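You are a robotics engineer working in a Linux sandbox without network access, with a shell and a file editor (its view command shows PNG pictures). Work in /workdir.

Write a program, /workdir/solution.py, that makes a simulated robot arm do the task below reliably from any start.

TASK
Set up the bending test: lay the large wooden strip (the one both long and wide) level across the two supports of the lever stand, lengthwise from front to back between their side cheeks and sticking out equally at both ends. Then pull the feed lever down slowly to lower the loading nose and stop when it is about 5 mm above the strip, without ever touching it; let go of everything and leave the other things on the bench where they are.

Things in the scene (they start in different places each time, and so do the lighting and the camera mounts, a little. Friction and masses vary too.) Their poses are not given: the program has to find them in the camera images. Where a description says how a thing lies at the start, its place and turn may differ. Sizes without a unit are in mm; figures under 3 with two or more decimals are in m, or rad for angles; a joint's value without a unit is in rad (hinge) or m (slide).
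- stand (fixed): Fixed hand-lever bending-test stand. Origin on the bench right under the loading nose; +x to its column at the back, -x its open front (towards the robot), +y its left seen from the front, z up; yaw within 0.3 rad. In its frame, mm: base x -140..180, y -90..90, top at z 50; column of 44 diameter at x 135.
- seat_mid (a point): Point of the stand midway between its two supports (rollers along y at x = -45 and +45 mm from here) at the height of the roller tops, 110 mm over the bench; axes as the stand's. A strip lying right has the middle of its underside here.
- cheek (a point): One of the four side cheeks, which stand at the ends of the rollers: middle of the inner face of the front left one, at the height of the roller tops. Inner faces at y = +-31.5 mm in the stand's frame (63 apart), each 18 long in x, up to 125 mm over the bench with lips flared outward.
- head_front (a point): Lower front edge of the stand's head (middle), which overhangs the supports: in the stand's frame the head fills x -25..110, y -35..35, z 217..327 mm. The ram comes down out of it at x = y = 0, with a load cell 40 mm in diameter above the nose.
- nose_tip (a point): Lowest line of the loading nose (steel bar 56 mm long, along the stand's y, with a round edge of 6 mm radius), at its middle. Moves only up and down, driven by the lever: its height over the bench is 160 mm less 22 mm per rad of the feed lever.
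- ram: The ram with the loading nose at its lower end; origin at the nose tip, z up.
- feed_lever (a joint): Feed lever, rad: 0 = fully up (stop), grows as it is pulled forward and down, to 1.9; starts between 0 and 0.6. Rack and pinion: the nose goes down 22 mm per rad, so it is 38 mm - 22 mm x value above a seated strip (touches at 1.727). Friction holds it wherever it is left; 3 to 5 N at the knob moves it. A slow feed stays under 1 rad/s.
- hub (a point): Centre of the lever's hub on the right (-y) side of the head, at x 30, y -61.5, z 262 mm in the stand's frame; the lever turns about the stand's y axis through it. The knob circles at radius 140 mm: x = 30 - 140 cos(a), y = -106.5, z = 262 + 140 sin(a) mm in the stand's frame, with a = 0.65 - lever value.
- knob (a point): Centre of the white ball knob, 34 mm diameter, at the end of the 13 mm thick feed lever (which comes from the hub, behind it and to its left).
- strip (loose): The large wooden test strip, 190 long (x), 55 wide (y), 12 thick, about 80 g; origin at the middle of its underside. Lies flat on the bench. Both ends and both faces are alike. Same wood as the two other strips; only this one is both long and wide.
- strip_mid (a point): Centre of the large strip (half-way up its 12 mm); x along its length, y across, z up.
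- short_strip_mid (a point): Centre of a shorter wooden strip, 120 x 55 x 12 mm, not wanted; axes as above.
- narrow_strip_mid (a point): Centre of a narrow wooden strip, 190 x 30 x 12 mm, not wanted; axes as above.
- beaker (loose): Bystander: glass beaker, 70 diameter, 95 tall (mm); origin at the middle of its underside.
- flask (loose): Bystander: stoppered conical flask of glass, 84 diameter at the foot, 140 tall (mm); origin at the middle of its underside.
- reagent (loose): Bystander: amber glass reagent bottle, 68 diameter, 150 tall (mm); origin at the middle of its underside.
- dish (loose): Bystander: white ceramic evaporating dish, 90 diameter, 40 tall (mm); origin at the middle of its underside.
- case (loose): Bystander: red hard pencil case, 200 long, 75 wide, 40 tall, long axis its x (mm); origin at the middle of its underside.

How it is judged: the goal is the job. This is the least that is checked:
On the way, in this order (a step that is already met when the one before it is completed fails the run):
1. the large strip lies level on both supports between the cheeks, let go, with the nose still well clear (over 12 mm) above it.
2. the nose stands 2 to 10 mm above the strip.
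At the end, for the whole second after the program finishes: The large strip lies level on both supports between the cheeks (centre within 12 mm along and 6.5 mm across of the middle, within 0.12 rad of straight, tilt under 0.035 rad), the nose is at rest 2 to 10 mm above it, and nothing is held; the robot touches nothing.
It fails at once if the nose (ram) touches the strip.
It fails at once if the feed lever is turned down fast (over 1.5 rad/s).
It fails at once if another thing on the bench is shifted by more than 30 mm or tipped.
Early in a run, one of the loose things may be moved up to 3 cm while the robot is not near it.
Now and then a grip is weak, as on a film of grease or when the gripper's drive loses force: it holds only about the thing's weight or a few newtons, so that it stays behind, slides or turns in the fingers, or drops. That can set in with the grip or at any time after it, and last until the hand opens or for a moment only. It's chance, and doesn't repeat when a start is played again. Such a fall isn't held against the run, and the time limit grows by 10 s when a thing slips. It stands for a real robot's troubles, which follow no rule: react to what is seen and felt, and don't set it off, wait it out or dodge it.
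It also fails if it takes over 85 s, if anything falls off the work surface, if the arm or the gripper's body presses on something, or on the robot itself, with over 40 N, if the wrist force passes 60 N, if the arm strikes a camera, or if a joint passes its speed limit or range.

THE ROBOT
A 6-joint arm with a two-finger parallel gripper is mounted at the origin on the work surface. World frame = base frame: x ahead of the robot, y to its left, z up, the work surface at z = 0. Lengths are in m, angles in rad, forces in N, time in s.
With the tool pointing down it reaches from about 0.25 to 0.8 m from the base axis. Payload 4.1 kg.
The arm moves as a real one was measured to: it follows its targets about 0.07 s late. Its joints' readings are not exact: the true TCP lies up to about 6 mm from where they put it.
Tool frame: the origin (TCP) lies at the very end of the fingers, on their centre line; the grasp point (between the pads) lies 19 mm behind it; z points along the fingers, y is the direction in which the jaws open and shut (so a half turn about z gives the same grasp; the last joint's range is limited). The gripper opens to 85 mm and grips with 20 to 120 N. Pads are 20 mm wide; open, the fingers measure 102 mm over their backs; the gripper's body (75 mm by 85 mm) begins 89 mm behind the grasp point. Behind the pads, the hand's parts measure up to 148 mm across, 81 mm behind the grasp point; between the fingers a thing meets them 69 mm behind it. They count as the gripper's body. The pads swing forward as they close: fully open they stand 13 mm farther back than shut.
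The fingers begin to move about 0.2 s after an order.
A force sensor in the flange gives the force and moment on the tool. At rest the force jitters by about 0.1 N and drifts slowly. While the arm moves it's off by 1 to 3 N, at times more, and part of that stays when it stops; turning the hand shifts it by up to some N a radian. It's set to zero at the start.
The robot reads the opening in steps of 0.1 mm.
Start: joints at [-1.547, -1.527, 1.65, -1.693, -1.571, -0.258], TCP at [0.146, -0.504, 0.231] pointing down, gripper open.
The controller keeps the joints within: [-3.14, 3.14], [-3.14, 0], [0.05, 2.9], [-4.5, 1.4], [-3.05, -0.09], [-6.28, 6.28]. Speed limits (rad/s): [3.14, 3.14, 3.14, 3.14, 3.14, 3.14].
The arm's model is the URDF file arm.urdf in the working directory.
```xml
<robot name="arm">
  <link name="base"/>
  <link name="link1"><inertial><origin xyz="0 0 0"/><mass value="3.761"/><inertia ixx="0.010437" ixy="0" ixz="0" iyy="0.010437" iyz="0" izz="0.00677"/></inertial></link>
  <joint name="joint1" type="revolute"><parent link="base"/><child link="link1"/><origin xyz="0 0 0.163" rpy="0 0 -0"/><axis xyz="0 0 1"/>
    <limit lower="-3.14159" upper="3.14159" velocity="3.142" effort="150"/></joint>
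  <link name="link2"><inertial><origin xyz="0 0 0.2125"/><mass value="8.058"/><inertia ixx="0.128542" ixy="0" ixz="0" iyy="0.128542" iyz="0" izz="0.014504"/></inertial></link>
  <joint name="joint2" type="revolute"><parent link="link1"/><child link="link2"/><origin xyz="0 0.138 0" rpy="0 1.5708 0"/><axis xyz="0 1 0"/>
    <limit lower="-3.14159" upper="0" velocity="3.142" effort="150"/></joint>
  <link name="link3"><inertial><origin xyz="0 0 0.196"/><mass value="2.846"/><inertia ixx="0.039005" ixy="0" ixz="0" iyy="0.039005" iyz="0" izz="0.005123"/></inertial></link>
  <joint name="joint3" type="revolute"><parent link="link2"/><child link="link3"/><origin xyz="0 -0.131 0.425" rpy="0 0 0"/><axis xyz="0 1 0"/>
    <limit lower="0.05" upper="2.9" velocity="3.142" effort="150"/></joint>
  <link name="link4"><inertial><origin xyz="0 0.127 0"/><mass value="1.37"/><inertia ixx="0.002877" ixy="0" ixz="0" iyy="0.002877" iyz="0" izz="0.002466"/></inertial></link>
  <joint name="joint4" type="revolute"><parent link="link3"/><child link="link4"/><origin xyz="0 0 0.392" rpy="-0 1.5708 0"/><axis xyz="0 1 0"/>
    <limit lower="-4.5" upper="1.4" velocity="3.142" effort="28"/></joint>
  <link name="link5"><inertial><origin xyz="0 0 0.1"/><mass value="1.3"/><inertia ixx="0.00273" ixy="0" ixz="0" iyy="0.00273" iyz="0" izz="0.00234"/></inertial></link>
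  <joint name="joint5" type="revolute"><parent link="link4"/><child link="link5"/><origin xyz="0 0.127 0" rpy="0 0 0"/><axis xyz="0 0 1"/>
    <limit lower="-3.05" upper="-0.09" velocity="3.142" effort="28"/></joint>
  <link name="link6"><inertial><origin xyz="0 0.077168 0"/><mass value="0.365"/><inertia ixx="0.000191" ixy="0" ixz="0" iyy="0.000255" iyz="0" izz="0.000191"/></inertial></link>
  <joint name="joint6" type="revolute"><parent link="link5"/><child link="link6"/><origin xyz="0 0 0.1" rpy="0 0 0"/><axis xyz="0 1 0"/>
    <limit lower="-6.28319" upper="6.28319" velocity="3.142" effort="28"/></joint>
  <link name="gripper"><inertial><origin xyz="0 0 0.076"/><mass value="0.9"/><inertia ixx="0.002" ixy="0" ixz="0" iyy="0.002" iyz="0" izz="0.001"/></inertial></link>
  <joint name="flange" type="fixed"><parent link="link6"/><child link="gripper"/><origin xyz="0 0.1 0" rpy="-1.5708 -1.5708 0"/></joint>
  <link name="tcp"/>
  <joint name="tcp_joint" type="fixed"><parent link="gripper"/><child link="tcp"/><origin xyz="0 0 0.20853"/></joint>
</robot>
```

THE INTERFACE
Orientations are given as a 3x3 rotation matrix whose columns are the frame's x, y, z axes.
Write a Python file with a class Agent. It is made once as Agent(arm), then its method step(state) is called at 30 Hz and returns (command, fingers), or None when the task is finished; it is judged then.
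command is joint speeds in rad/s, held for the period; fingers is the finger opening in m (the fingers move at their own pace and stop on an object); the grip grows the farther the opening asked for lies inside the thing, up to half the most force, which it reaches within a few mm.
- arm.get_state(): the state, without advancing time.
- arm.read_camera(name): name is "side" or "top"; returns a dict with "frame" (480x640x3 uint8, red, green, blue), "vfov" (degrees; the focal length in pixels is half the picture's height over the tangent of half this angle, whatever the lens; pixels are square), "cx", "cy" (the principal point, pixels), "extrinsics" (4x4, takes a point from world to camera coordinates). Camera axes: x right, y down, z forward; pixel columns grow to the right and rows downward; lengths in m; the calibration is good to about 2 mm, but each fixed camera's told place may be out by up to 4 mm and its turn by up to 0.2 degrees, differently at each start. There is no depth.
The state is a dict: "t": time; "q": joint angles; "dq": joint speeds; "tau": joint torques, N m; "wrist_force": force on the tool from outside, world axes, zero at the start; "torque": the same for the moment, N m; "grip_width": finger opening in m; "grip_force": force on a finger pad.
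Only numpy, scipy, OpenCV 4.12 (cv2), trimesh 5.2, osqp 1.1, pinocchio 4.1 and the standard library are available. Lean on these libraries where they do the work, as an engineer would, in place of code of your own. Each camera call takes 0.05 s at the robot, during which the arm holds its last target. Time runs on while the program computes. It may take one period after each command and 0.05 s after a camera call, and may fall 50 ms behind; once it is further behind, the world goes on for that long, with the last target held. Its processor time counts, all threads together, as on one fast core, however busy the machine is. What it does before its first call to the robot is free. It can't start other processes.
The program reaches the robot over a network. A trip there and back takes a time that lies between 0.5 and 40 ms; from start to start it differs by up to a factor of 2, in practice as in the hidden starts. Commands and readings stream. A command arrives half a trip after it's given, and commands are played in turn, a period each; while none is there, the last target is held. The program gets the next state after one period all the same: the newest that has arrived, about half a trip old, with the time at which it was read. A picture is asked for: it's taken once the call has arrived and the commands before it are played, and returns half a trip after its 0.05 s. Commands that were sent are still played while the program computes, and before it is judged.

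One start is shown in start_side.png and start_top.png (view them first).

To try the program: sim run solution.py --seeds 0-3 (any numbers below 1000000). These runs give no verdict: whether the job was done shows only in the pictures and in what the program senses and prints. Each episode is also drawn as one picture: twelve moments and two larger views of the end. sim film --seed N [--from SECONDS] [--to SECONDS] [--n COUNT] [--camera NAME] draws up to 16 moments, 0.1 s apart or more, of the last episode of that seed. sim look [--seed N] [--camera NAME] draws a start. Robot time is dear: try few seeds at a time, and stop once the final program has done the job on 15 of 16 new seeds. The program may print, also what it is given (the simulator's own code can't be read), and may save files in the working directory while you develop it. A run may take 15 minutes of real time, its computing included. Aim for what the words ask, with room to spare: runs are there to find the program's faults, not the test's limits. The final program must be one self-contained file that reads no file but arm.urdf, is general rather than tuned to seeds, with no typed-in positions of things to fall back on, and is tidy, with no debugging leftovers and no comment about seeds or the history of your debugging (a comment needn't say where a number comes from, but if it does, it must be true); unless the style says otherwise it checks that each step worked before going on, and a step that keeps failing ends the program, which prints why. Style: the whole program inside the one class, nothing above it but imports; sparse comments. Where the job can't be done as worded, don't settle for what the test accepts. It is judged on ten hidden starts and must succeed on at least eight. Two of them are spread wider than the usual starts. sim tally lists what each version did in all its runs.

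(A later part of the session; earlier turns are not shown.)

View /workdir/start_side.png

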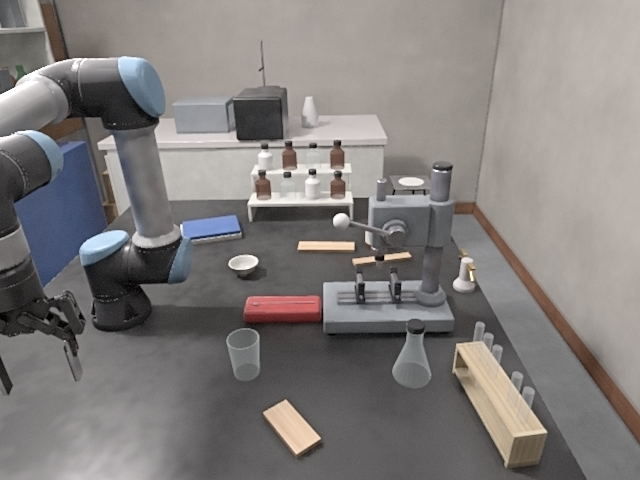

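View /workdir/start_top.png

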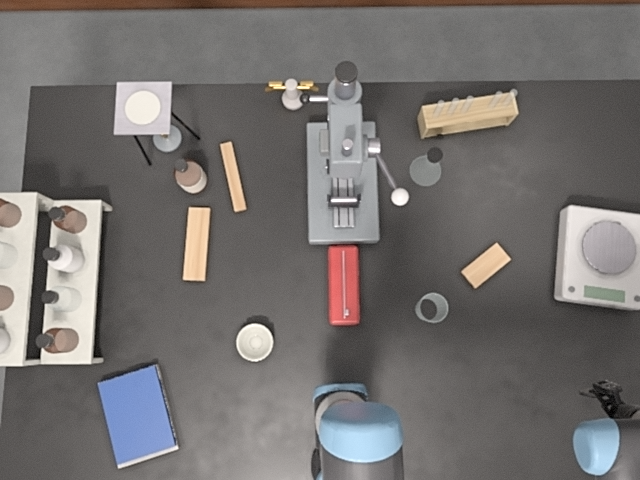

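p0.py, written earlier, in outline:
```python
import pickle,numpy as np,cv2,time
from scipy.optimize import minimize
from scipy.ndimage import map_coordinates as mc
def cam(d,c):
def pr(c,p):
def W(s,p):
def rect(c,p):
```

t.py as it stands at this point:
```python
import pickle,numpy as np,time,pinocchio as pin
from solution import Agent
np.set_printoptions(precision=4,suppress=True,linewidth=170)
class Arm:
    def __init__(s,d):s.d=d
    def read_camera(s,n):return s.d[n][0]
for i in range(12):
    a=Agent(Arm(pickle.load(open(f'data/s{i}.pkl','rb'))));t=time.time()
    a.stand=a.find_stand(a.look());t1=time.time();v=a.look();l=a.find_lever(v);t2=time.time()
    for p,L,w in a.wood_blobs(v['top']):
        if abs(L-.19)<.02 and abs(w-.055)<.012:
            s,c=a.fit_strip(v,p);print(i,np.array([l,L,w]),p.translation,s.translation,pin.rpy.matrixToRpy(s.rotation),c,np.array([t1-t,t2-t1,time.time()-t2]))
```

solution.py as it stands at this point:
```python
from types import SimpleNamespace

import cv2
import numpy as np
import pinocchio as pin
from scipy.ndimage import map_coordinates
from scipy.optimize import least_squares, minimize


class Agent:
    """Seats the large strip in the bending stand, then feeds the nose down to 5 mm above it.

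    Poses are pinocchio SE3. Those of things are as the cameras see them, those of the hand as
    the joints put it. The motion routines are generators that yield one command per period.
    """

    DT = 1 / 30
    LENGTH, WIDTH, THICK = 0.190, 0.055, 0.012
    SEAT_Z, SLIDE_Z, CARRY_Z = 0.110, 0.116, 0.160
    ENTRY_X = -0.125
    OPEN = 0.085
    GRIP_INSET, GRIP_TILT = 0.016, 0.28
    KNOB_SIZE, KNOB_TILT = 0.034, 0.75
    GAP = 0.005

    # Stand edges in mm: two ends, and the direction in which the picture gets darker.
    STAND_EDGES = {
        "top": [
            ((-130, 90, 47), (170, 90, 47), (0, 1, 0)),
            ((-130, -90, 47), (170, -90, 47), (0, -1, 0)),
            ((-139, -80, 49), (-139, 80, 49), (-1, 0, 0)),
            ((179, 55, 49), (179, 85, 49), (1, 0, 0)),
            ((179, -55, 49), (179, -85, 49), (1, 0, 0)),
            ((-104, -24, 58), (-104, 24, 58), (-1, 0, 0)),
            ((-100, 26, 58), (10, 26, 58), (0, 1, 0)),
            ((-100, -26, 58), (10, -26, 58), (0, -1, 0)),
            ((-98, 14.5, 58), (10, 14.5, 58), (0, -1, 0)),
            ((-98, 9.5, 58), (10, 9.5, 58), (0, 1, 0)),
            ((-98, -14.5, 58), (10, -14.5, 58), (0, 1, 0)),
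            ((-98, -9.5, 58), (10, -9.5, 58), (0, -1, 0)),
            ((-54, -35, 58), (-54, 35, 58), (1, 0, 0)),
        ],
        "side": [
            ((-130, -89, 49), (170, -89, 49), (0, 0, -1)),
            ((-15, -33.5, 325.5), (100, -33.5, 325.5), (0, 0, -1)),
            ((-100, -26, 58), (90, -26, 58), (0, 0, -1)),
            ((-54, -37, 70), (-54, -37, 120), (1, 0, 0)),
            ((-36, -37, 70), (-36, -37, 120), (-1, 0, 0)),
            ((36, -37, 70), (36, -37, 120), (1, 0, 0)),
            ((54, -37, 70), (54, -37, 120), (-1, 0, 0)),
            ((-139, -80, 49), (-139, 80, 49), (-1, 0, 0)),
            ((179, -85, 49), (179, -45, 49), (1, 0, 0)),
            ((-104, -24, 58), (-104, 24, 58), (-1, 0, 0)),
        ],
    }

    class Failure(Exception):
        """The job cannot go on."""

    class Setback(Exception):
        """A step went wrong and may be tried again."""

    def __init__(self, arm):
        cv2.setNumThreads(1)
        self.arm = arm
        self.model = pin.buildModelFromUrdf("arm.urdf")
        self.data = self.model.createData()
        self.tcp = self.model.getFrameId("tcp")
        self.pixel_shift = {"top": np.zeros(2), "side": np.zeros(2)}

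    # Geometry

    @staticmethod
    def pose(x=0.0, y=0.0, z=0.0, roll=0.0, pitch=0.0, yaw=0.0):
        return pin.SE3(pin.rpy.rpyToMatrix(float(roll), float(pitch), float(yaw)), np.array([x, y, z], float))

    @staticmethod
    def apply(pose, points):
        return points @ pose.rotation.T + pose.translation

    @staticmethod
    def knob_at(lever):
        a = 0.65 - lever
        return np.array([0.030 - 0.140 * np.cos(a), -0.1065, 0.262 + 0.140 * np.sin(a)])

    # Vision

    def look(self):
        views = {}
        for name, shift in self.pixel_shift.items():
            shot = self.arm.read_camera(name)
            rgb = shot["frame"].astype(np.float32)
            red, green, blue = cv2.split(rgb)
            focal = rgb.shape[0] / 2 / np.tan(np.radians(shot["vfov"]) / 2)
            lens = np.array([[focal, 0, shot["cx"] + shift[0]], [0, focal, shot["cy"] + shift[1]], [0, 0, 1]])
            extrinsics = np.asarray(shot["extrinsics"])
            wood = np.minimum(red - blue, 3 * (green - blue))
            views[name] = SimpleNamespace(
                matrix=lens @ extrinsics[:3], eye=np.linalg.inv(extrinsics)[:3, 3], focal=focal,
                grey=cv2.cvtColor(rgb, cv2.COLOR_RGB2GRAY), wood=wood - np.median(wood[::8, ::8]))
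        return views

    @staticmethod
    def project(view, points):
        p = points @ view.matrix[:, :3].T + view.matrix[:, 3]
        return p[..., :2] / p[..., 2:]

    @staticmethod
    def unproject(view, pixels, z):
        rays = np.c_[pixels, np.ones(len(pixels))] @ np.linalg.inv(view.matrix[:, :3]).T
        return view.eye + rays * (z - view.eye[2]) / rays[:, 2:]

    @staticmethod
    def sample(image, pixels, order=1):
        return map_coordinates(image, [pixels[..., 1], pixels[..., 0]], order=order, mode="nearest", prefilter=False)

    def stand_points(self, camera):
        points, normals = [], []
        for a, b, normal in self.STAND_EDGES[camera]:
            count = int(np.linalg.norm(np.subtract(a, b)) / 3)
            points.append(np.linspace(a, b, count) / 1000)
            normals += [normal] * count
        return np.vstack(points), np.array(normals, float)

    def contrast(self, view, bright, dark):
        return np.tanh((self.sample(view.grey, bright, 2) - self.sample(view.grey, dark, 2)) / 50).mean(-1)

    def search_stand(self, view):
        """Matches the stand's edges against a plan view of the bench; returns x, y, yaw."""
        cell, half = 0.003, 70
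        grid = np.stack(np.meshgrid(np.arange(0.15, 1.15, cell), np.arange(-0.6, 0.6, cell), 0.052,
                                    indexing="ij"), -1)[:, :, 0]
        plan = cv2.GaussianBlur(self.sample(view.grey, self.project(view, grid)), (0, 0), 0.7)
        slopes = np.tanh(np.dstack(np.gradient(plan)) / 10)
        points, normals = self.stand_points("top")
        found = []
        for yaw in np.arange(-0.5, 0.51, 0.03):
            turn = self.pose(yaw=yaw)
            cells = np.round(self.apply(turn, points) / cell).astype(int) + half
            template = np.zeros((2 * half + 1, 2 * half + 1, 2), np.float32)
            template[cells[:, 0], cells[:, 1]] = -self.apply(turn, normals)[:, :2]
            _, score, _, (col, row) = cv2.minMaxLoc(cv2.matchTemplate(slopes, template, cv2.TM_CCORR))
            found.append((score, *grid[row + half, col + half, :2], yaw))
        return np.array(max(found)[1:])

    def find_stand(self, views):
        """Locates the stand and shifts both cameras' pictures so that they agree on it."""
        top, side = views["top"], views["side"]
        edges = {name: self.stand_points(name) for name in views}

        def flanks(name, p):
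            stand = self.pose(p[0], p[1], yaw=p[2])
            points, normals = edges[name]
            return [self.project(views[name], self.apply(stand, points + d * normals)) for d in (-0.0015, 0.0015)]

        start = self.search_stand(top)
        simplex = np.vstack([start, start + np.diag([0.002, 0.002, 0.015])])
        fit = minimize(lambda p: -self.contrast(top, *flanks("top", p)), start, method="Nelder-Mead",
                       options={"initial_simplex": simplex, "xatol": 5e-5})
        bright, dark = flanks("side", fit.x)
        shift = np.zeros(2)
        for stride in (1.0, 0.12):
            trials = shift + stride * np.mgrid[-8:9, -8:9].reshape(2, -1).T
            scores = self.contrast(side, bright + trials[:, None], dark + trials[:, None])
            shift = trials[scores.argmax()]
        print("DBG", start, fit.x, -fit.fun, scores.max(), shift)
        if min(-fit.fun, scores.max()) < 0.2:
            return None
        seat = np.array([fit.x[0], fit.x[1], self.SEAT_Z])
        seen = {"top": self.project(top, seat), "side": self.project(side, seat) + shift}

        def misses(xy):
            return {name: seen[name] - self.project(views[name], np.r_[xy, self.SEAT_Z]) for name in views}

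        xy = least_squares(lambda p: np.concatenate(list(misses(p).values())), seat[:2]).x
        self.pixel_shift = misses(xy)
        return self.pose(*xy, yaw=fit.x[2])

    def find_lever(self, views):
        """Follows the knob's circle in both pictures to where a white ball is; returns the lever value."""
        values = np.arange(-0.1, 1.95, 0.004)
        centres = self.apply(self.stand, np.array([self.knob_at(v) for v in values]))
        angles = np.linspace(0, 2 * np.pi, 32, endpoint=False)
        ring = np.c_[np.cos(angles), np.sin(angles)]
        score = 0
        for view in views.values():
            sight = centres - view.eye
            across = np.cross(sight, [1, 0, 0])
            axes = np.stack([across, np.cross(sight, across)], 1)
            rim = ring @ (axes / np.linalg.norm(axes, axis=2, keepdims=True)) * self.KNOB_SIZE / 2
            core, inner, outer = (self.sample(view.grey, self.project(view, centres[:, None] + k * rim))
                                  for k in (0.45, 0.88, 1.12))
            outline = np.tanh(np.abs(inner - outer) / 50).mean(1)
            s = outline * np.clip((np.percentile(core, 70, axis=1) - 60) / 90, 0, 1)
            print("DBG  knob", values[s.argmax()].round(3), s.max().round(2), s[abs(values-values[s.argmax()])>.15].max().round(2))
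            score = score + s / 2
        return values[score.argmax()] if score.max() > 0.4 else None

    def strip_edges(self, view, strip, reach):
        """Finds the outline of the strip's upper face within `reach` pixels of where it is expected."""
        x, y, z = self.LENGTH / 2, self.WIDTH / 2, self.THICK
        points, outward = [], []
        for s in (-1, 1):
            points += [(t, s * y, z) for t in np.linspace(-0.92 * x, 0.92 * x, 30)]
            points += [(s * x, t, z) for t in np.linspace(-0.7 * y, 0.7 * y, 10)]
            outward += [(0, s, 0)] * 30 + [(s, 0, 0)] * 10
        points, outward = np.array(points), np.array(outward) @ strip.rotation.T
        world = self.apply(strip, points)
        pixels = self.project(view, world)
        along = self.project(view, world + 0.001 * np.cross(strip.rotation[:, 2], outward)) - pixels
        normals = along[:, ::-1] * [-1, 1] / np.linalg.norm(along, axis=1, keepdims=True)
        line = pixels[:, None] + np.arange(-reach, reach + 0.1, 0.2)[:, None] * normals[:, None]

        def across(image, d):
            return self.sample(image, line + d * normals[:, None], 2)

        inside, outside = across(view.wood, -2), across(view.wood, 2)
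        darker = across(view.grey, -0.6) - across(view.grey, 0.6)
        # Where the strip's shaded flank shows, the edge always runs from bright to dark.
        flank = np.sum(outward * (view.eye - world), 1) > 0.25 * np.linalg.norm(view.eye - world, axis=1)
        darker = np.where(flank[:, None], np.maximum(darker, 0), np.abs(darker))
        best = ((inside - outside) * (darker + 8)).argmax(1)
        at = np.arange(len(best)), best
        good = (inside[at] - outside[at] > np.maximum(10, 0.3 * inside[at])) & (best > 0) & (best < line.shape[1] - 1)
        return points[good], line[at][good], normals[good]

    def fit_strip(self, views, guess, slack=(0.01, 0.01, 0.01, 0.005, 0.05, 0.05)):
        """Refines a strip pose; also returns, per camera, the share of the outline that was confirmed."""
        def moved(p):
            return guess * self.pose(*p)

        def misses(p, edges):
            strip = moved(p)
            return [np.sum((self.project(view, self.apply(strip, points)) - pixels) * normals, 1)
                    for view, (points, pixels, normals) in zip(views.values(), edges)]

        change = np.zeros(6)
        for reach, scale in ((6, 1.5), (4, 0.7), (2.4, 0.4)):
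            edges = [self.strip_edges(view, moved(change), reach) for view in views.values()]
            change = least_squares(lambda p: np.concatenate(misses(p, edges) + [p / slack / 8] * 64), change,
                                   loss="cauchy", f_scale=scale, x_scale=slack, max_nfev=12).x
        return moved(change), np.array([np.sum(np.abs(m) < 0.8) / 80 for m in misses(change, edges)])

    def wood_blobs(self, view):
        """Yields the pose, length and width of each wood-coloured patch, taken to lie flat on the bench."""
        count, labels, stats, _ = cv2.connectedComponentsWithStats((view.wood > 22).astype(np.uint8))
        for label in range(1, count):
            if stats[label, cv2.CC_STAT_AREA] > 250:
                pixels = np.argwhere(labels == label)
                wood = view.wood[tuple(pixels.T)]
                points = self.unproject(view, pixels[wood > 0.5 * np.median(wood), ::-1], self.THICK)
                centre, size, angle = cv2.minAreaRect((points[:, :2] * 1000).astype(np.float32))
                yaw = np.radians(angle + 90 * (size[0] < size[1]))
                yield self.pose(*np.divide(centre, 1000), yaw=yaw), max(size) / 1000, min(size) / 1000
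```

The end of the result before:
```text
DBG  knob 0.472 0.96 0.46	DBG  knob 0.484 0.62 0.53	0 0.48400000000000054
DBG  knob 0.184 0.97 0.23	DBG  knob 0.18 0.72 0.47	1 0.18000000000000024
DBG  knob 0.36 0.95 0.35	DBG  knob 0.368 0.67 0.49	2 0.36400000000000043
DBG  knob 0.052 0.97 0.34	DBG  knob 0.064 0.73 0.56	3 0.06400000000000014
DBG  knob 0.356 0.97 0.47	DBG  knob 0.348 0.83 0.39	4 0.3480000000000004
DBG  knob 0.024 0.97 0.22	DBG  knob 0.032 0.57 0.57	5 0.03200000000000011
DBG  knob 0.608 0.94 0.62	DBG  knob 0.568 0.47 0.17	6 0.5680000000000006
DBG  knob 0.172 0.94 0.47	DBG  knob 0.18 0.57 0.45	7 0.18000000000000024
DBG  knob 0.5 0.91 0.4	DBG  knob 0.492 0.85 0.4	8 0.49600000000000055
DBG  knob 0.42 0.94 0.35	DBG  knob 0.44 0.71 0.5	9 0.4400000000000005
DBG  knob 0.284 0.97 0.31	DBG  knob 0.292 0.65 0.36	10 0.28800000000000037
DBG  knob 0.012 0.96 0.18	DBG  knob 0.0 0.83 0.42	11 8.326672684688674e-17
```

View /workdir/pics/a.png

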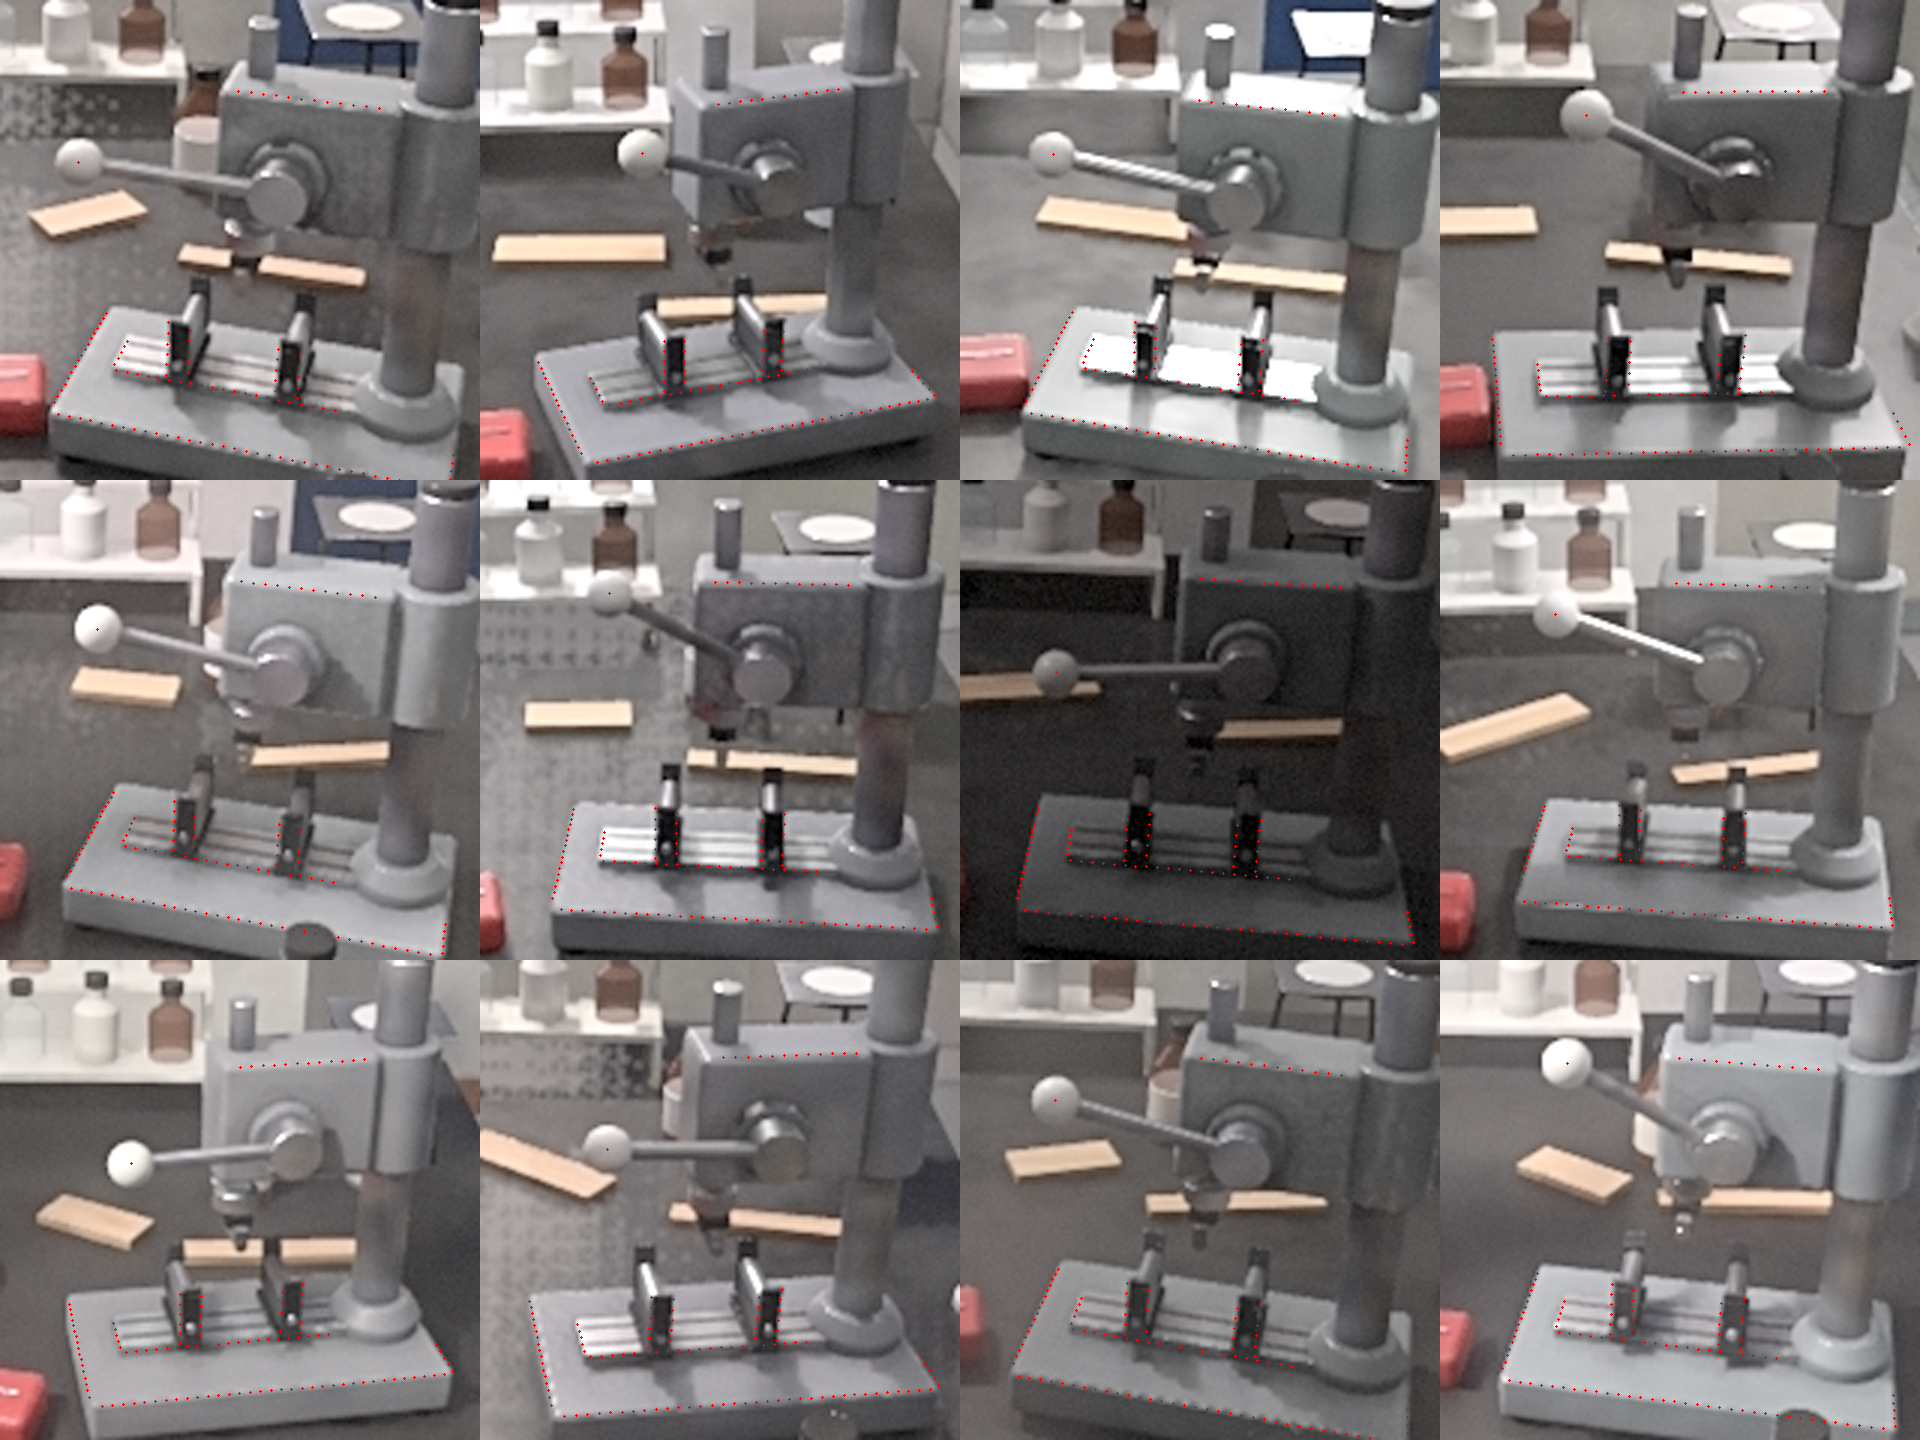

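```bash
cd /workdir; python - <<'E'
from p0 import *
for d in D: print([[int(k['frame'].mean()) for k in d[c]]+[int(np.percentile(d[c][0]['frame'],97))] for c in('top','side')])
E
python - <<'E'
s=open('solution.py').read()
s=s.replace('''            red, green, blue = cv2.split(rgb)
''','''            rgb *= 120 / max(rgb[::8, ::8].mean(), 1)
            red, green, blue = cv2.split(rgb)
''')
s=''.join(l for l in s.splitlines(True) if 'DBG' not in l)
s=s.replace('''            s = outline * np.clip((np.percentile(core, 70, axis=1) - 60) / 90, 0, 1)
            score = score + s / 2
''','''            score = score + outline * np.clip((np.percentile(core, 70, axis=1) - 60) / 90, 0, 1) / 2
''')
s=s.replace('''"side": np.zeros(2)}
''','''"side": np.zeros(2)}
        self.state = arm.get_state()
        self.q = np.array(self.state["q"], float)
        self.fingers = self.OPEN
        self.stand = None
        self.in_hand = None
        self.hand_error = np.zeros(3)
        self.job = self.run()

    def step(self, state):
        self.state = state
        try:
            return next(self.job, None)
        except (self.Failure, self.Setback) as why:
            self.say(f"Giving up: {why}")
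            return None

    def say(self, text):
        print(f"[{self.state['t']:4.1f} s] {text}")

    # The job

    def run(self):
        yield from self.survey()
        yield from self.seat_strip()
        yield from self.feed_nose()

    def survey(self):
        for _ in range(4):
            self.stand = self.find_stand(self.look())
            yield from self.wait(0.1)
            if self.stand is not None:
                return
        raise self.Failure("the stand is not to be seen")

    def seat_strip(self):
        strip = self.find_strip(self.look())
        yield from self.pick(strip)
        yield from self.carry()
        yield from self.insert()
        yield from self.release()
        strip, c = self.fit_strip(self.look(), self.stand * self.pose(z=self.SEAT_Z))

    def grasp_on(self, strip):
        """Hand pose that takes the strip's near end, leaning back to stay clear of the stand's head."""
        return strip * self.pose(self.GRIP_INSET - self.LENGTH / 2, pitch=np.pi - self.GRIP_TILT)

    def pick(self, strip):
        self.fingers = self.OPEN
        yield from self.move(self.to_arm(self.pose(z=0.19) * self.grasp_on(strip)), 0.3)
        yield from self.move(self.to_arm(self.pose(z=0.04) * self.grasp_on(strip)), 0.2)
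        strip = self.find_strip(self.look())
        grasp = self.to_arm(self.grasp_on(strip))
        yield from self.move(self.pose(z=0.012) * grasp, 0.06, limit=8)
        touched = yield from self.probe([0, 0, -1], 0.034)
        yield from self.move(self.pose(z=0.0105) * self.hand(), 0.04)
        self.fingers = self.WIDTH - 0.012
        yield from self.wait(1.0)
        self.in_hand = self.grasp_on(self.pose()).inverse()
        self.check_hold()
        yield from self.move(self.pose(z=0.03) * self.hand(), 0.08)
        self.check_hold()

    def check_hold(self):
        strip, seen = self.fit_strip(self.look(), self.hand() * self.in_hand)
        self.in_hand = self.hand().inverse() * strip

    def move_strip(self, goal, speed, limit=12):
        yield from self.move(goal * self.in_hand.inverse(), speed, limit)
        self.check_hold()

    def carry(self):
        strip = self.hand() * self.in_hand
        yield from self.move_strip(self.pose(z=self.CARRY_Z - strip.translation[2]) * strip, 0.15)
        goal = self.stand * self.pose(self.ENTRY_X, z=self.CARRY_Z)
        yield from self.move_strip(self.between(self.hand() * self.in_hand, goal, 0.5), 0.15)
        yield from self.move_strip(goal, 0.15)

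    def insert(self):
        for x, z in ((self.ENTRY_X, 0.135), (self.ENTRY_X, self.SLIDE_Z), (-0.07, self.SLIDE_Z), (0, self.SLIDE_Z)):
            yield from self.move_strip(self.stand * self.pose(x, z=z), 0.06, 7)
        yield from self.probe([0, 0, -1], 0.010, 2.0)

    def release(self):
        self.fingers = self.WIDTH + 0.02
        yield from self.wait(0.8)
        yield from self.move(self.hand() * self.pose(z=-0.04), 0.08)
        yield from self.move(self.stand * self.pose(-0.2, z=0.22, pitch=np.pi - self.KNOB_TILT), 0.15)

    def feed_nose(self):
        yield from self.wait(0.1)
        self.look()

    def find_strip(self, views):
        for pose, length, width in self.wood_blobs(views["top"]):
            if abs(length - self.LENGTH) < 0.03 and abs(width - self.WIDTH) < 0.012:
                strip, seen = self.fit_strip(views, self.facing_away(pose), (0.01, 0.01, 1e-4, 1e-3, 1e-3, 0.1))
                return strip

    # Motion

    def hand(self, q=None):
        pin.framesForwardKinematics(self.model, self.data, self.q if q is None else q)
        return self.data.oMf[self.tcp].copy()

    def to_arm(self, pose):
        return self.pose(*-self.hand_error) * pose

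    def solve(self, goal, q):
        for _ in range(30):
            error = pin.log6(self.hand(q).actInv(goal)).vector
            if np.linalg.norm(error) < 1e-6:
                if np.all(q > self.model.lowerPositionLimit + 0.03) and np.all(q < self.model.upperPositionLimit - 0.03):
                    return q
                break
            jacobian = pin.computeFrameJacobian(self.model, self.data, q, self.tcp)
            q = q + np.clip(np.linalg.lstsq(jacobian, error, rcond=1e-3)[0], -0.2, 0.2)
        raise self.Setback("a pose is out of the arm's reach")

    def command(self, q):
        speeds = (q - self.q) / self.DT
        speeds /= max(1, np.abs(speeds).max() / 2.2)
        self.q = self.q + speeds * self.DT
        return speeds, self.fingers

    def wait(self, seconds):
        for _ in range(round(seconds / self.DT)):
            yield self.command(self.q)

    def force(self):
        return np.array(self.state["wrist_force"])

    def move(self, goal, speed, limit=20):
        """Moves the hand in a straight line at a mean `speed`; stops if the force changes by `limit`."""
        start, rest = self.hand(), self.force()
        path = [self.q]
        for s in np.linspace(0.05, 1, 20):
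            path.append(self.solve(self.between(start, goal, s), path[-1]))
        distance = np.linalg.norm(goal.translation - start.translation)
        swing = 20 * np.abs(np.diff(path, axis=0)).max()
        steps = int(max(distance / speed, swing / 1.0, np.sqrt(3 * distance), 0.3) / self.DT)
        for i in range(1, steps + 1):
            if np.linalg.norm(self.force() - rest) > limit:
                yield self.command(np.array(self.state["q"]))
                yield from self.wait(0.2)
                raise self.Setback("the hand met something in its way")
            s = (1 - np.cos(np.pi * i / steps)) / 2
            yield self.command(self.solve(self.between(start, goal, s), self.q))
        yield from self.wait(0.2)

    def probe(self, direction, distance, limit=4.0):
        """Creeps along until something is felt; returns whether it was."""
        start, rest = self.hand(), self.force()
        for d in np.arange(0, distance, 0.012 * self.DT):
            if (rest - self.force()) @ direction > limit:
                yield self.command(np.array(self.state["q"]))
                return True
            yield self.command(self.solve(self.pose(*np.multiply(direction, d)) * start, self.q))
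        return False
''')
s=s.replace('''    @staticmethod
    def knob_at''','''    @staticmethod
    def between(a, b, s):
        turn = pin.exp3(s * pin.log3(a.rotation.T @ b.rotation))
        return pin.SE3(a.rotation @ turn, (1 - s) * a.translation + s * b.translation)

    def facing_away(self, strip):
        """Of the strip's two like poses, the one whose x axis runs towards the back of the stand."""
        return strip if strip.rotation[:, 0] @ self.stand.translation > 0 else strip * self.pose(yaw=np.pi)

    @staticmethod
    def knob_at''')
open('solution.py','w').write(s)
E
cat > devtail.py <<'E'


import pickle, time
np.set_printoptions(precision=1,suppress=True,linewidth=170)
_A=Agent
class Agent(_A):
    def __init__(s, arm):
        s.log=[]; s.shots=[]; s.fits=[]
        class W:
            get_state=arm.get_state
            def read_camera(_,n):
                k=arm.read_camera(n); s.shots.append((s.state['t'],n,k,s.q.copy())); return k
        w=W(); w.get_state=arm.get_state
        super().__init__(w)
    def rel(s,p):
        r=s.stand.actInv(p); return np.r_[r.translation,pin.rpy.matrixToRpy(r.rotation)]*1e3
    def fit_strip(s,v,g,*a,**k):
        r=super().fit_strip(v,g,*a,**k); s.fits.append((len(s.shots)-2,g.homogeneous,r[0].homogeneous))
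        if VERB: s.say(f'fit {s.rel(r[0])} d {s.rel(r[0])-s.rel(g)} seen {r[1]*100}')
        return r
    def step(s,st):
        try: r=super().step(st)
        except Exception:
            import traceback; print(traceback.format_exc()); r=None
        s.log.append((st,s.q.copy(),s.fingers))
        if r is None:
            n='data/r_%d_%d.pkl'%(s.stand.translation[0]*1e3,1000+s.stand.translation[1]*1e3); print(n)
            pickle.dump(dict(log=s.log,shots=s.shots,fits=s.fits,stand=s.stand.homogeneous,shift=s.pixel_shift),open(n,'wb'))
        return r
VERB=True
E
python - <<'E'
import pickle,numpy as np
from solution import Agent
class Arm:
    def __init__(s,d):s.d=d
    def read_camera(s,n):return s.d[n][0]
    def get_state(s):return s.d['st']
np.set_printoptions(precision=2,suppress=True)
for i in (0,1):
  a=Agent(Arm(pickle.load(open(f'data/s{i}.pkl','rb'))));print(a.hand());a.check_hold=lambda:0
  n=0
  while a.step(a.state):
    n+=1
    if n%60==0:print(n,a.q,a.hand().translation)
E
```

```text
[[110, 110, 110, 223], [119, 119, 119, 233]]
[[117, 117, 117, 233], [140, 140, 140, 217]]
[[118, 118, 118, 230], [113, 113, 113, 227]]
[[116, 116, 116, 223], [127, 127, 127, 219]]
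[[110, 110, 110, 223], [125, 125, 125, 221]]
[[111, 111, 111, 228], [135, 135, 135, 230]]
[[117, 117, 117, 231], [68, 68, 68, 208]]
[[118, 118, 118, 222], [127, 127, 127, 212]]
[[107, 107, 107, 222], [124, 124, 124, 211]]
[[116, 116, 116, 226], [125, 125, 125, 229]]
[[117, 117, 117, 226], [123, 123, 123, 189]]
[[105, 105, 105, 219], [132, 132, 132, 220]]
  R =
    0.278093    -0.960554 -9.84648e-06
   -0.960554    -0.278093  0.000110533
-0.000108911 -2.12804e-05           -1
  p =  0.145988 -0.504278  0.231148

60 [-1.13 -1.57  1.82 -1.9  -1.34  1.71] [ 0.4  -0.37  0.2 ]
120 [-1.02 -1.35  2.09 -2.46 -1.33  2.15] [ 0.45 -0.34  0.03]
180 [-1.02 -1.28  2.13 -2.57 -1.33  2.15] [ 0.45 -0.34 -0.01]
240 [-1.02 -1.27  2.13 -2.59 -1.33  2.15] [ 0.45 -0.34 -0.01]
300 [-1.02 -1.49  1.98 -2.21 -1.33  2.15] [ 0.45 -0.34  0.12]
360 [-0.71 -1.76  2.15 -2.2  -1.42  2.61] [ 0.46 -0.16  0.16]
420 [-0.24 -1.74  2.23 -2.34 -1.58  3.19] [0.47 0.02 0.13]
480 [-0.25 -1.52  2.06 -2.39 -1.58  3.18] [ 0.56 -0.01  0.12]
540 [-0.25 -1.42  1.98 -2.41 -1.58  3.18] [ 0.59 -0.02  0.11]
600 [-0.22 -1.99  2.45 -2.78 -1.62  3.2 ] [0.48 0.02 0.22]
  R =
    0.278081    -0.960558  -9.8465e-06
   -0.960558    -0.278081  0.000110533
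-0.000108912 -2.12791e-05           -1
  p =  0.145988 -0.504278  0.231148

60 [-1.35 -1.95  2.02 -1.6  -1.5   0.42] [ 0.22 -0.28  0.22]
120 [ 0.13 -1.92  2.14 -2.02 -1.56  2.9 ] [0.38 0.19 0.2 ]
180 [ 0.56 -1.46  1.77 -2.12 -1.73  3.74] [0.45 0.39 0.19]
240 [ 0.56 -1.22  2.01 -2.6  -1.73  3.74] [0.45 0.39 0.01]
300 [ 0.56 -1.17  2.03 -2.66 -1.73  3.74] [ 0.45  0.39 -0.02]
360 [ 0.56 -1.19  2.02 -2.63 -1.73  3.74] [ 0.45  0.39 -0.01]
420 [ 0.49 -1.5   1.91 -2.22 -1.7   3.63] [0.45 0.34 0.16]
480 [-0.33 -1.86  2.22 -2.17 -1.42  2.59] [0.45 0.04 0.16]
540 [-0.43 -1.77  2.27 -2.29 -1.39  2.46] [ 0.46 -0.    0.12]
600 [-0.27 -1.49  2.02 -2.34 -1.43  2.62] [0.57 0.03 0.12]
660 [-0.27 -1.51  2.02 -2.32 -1.43  2.61] [0.57 0.03 0.12]
```

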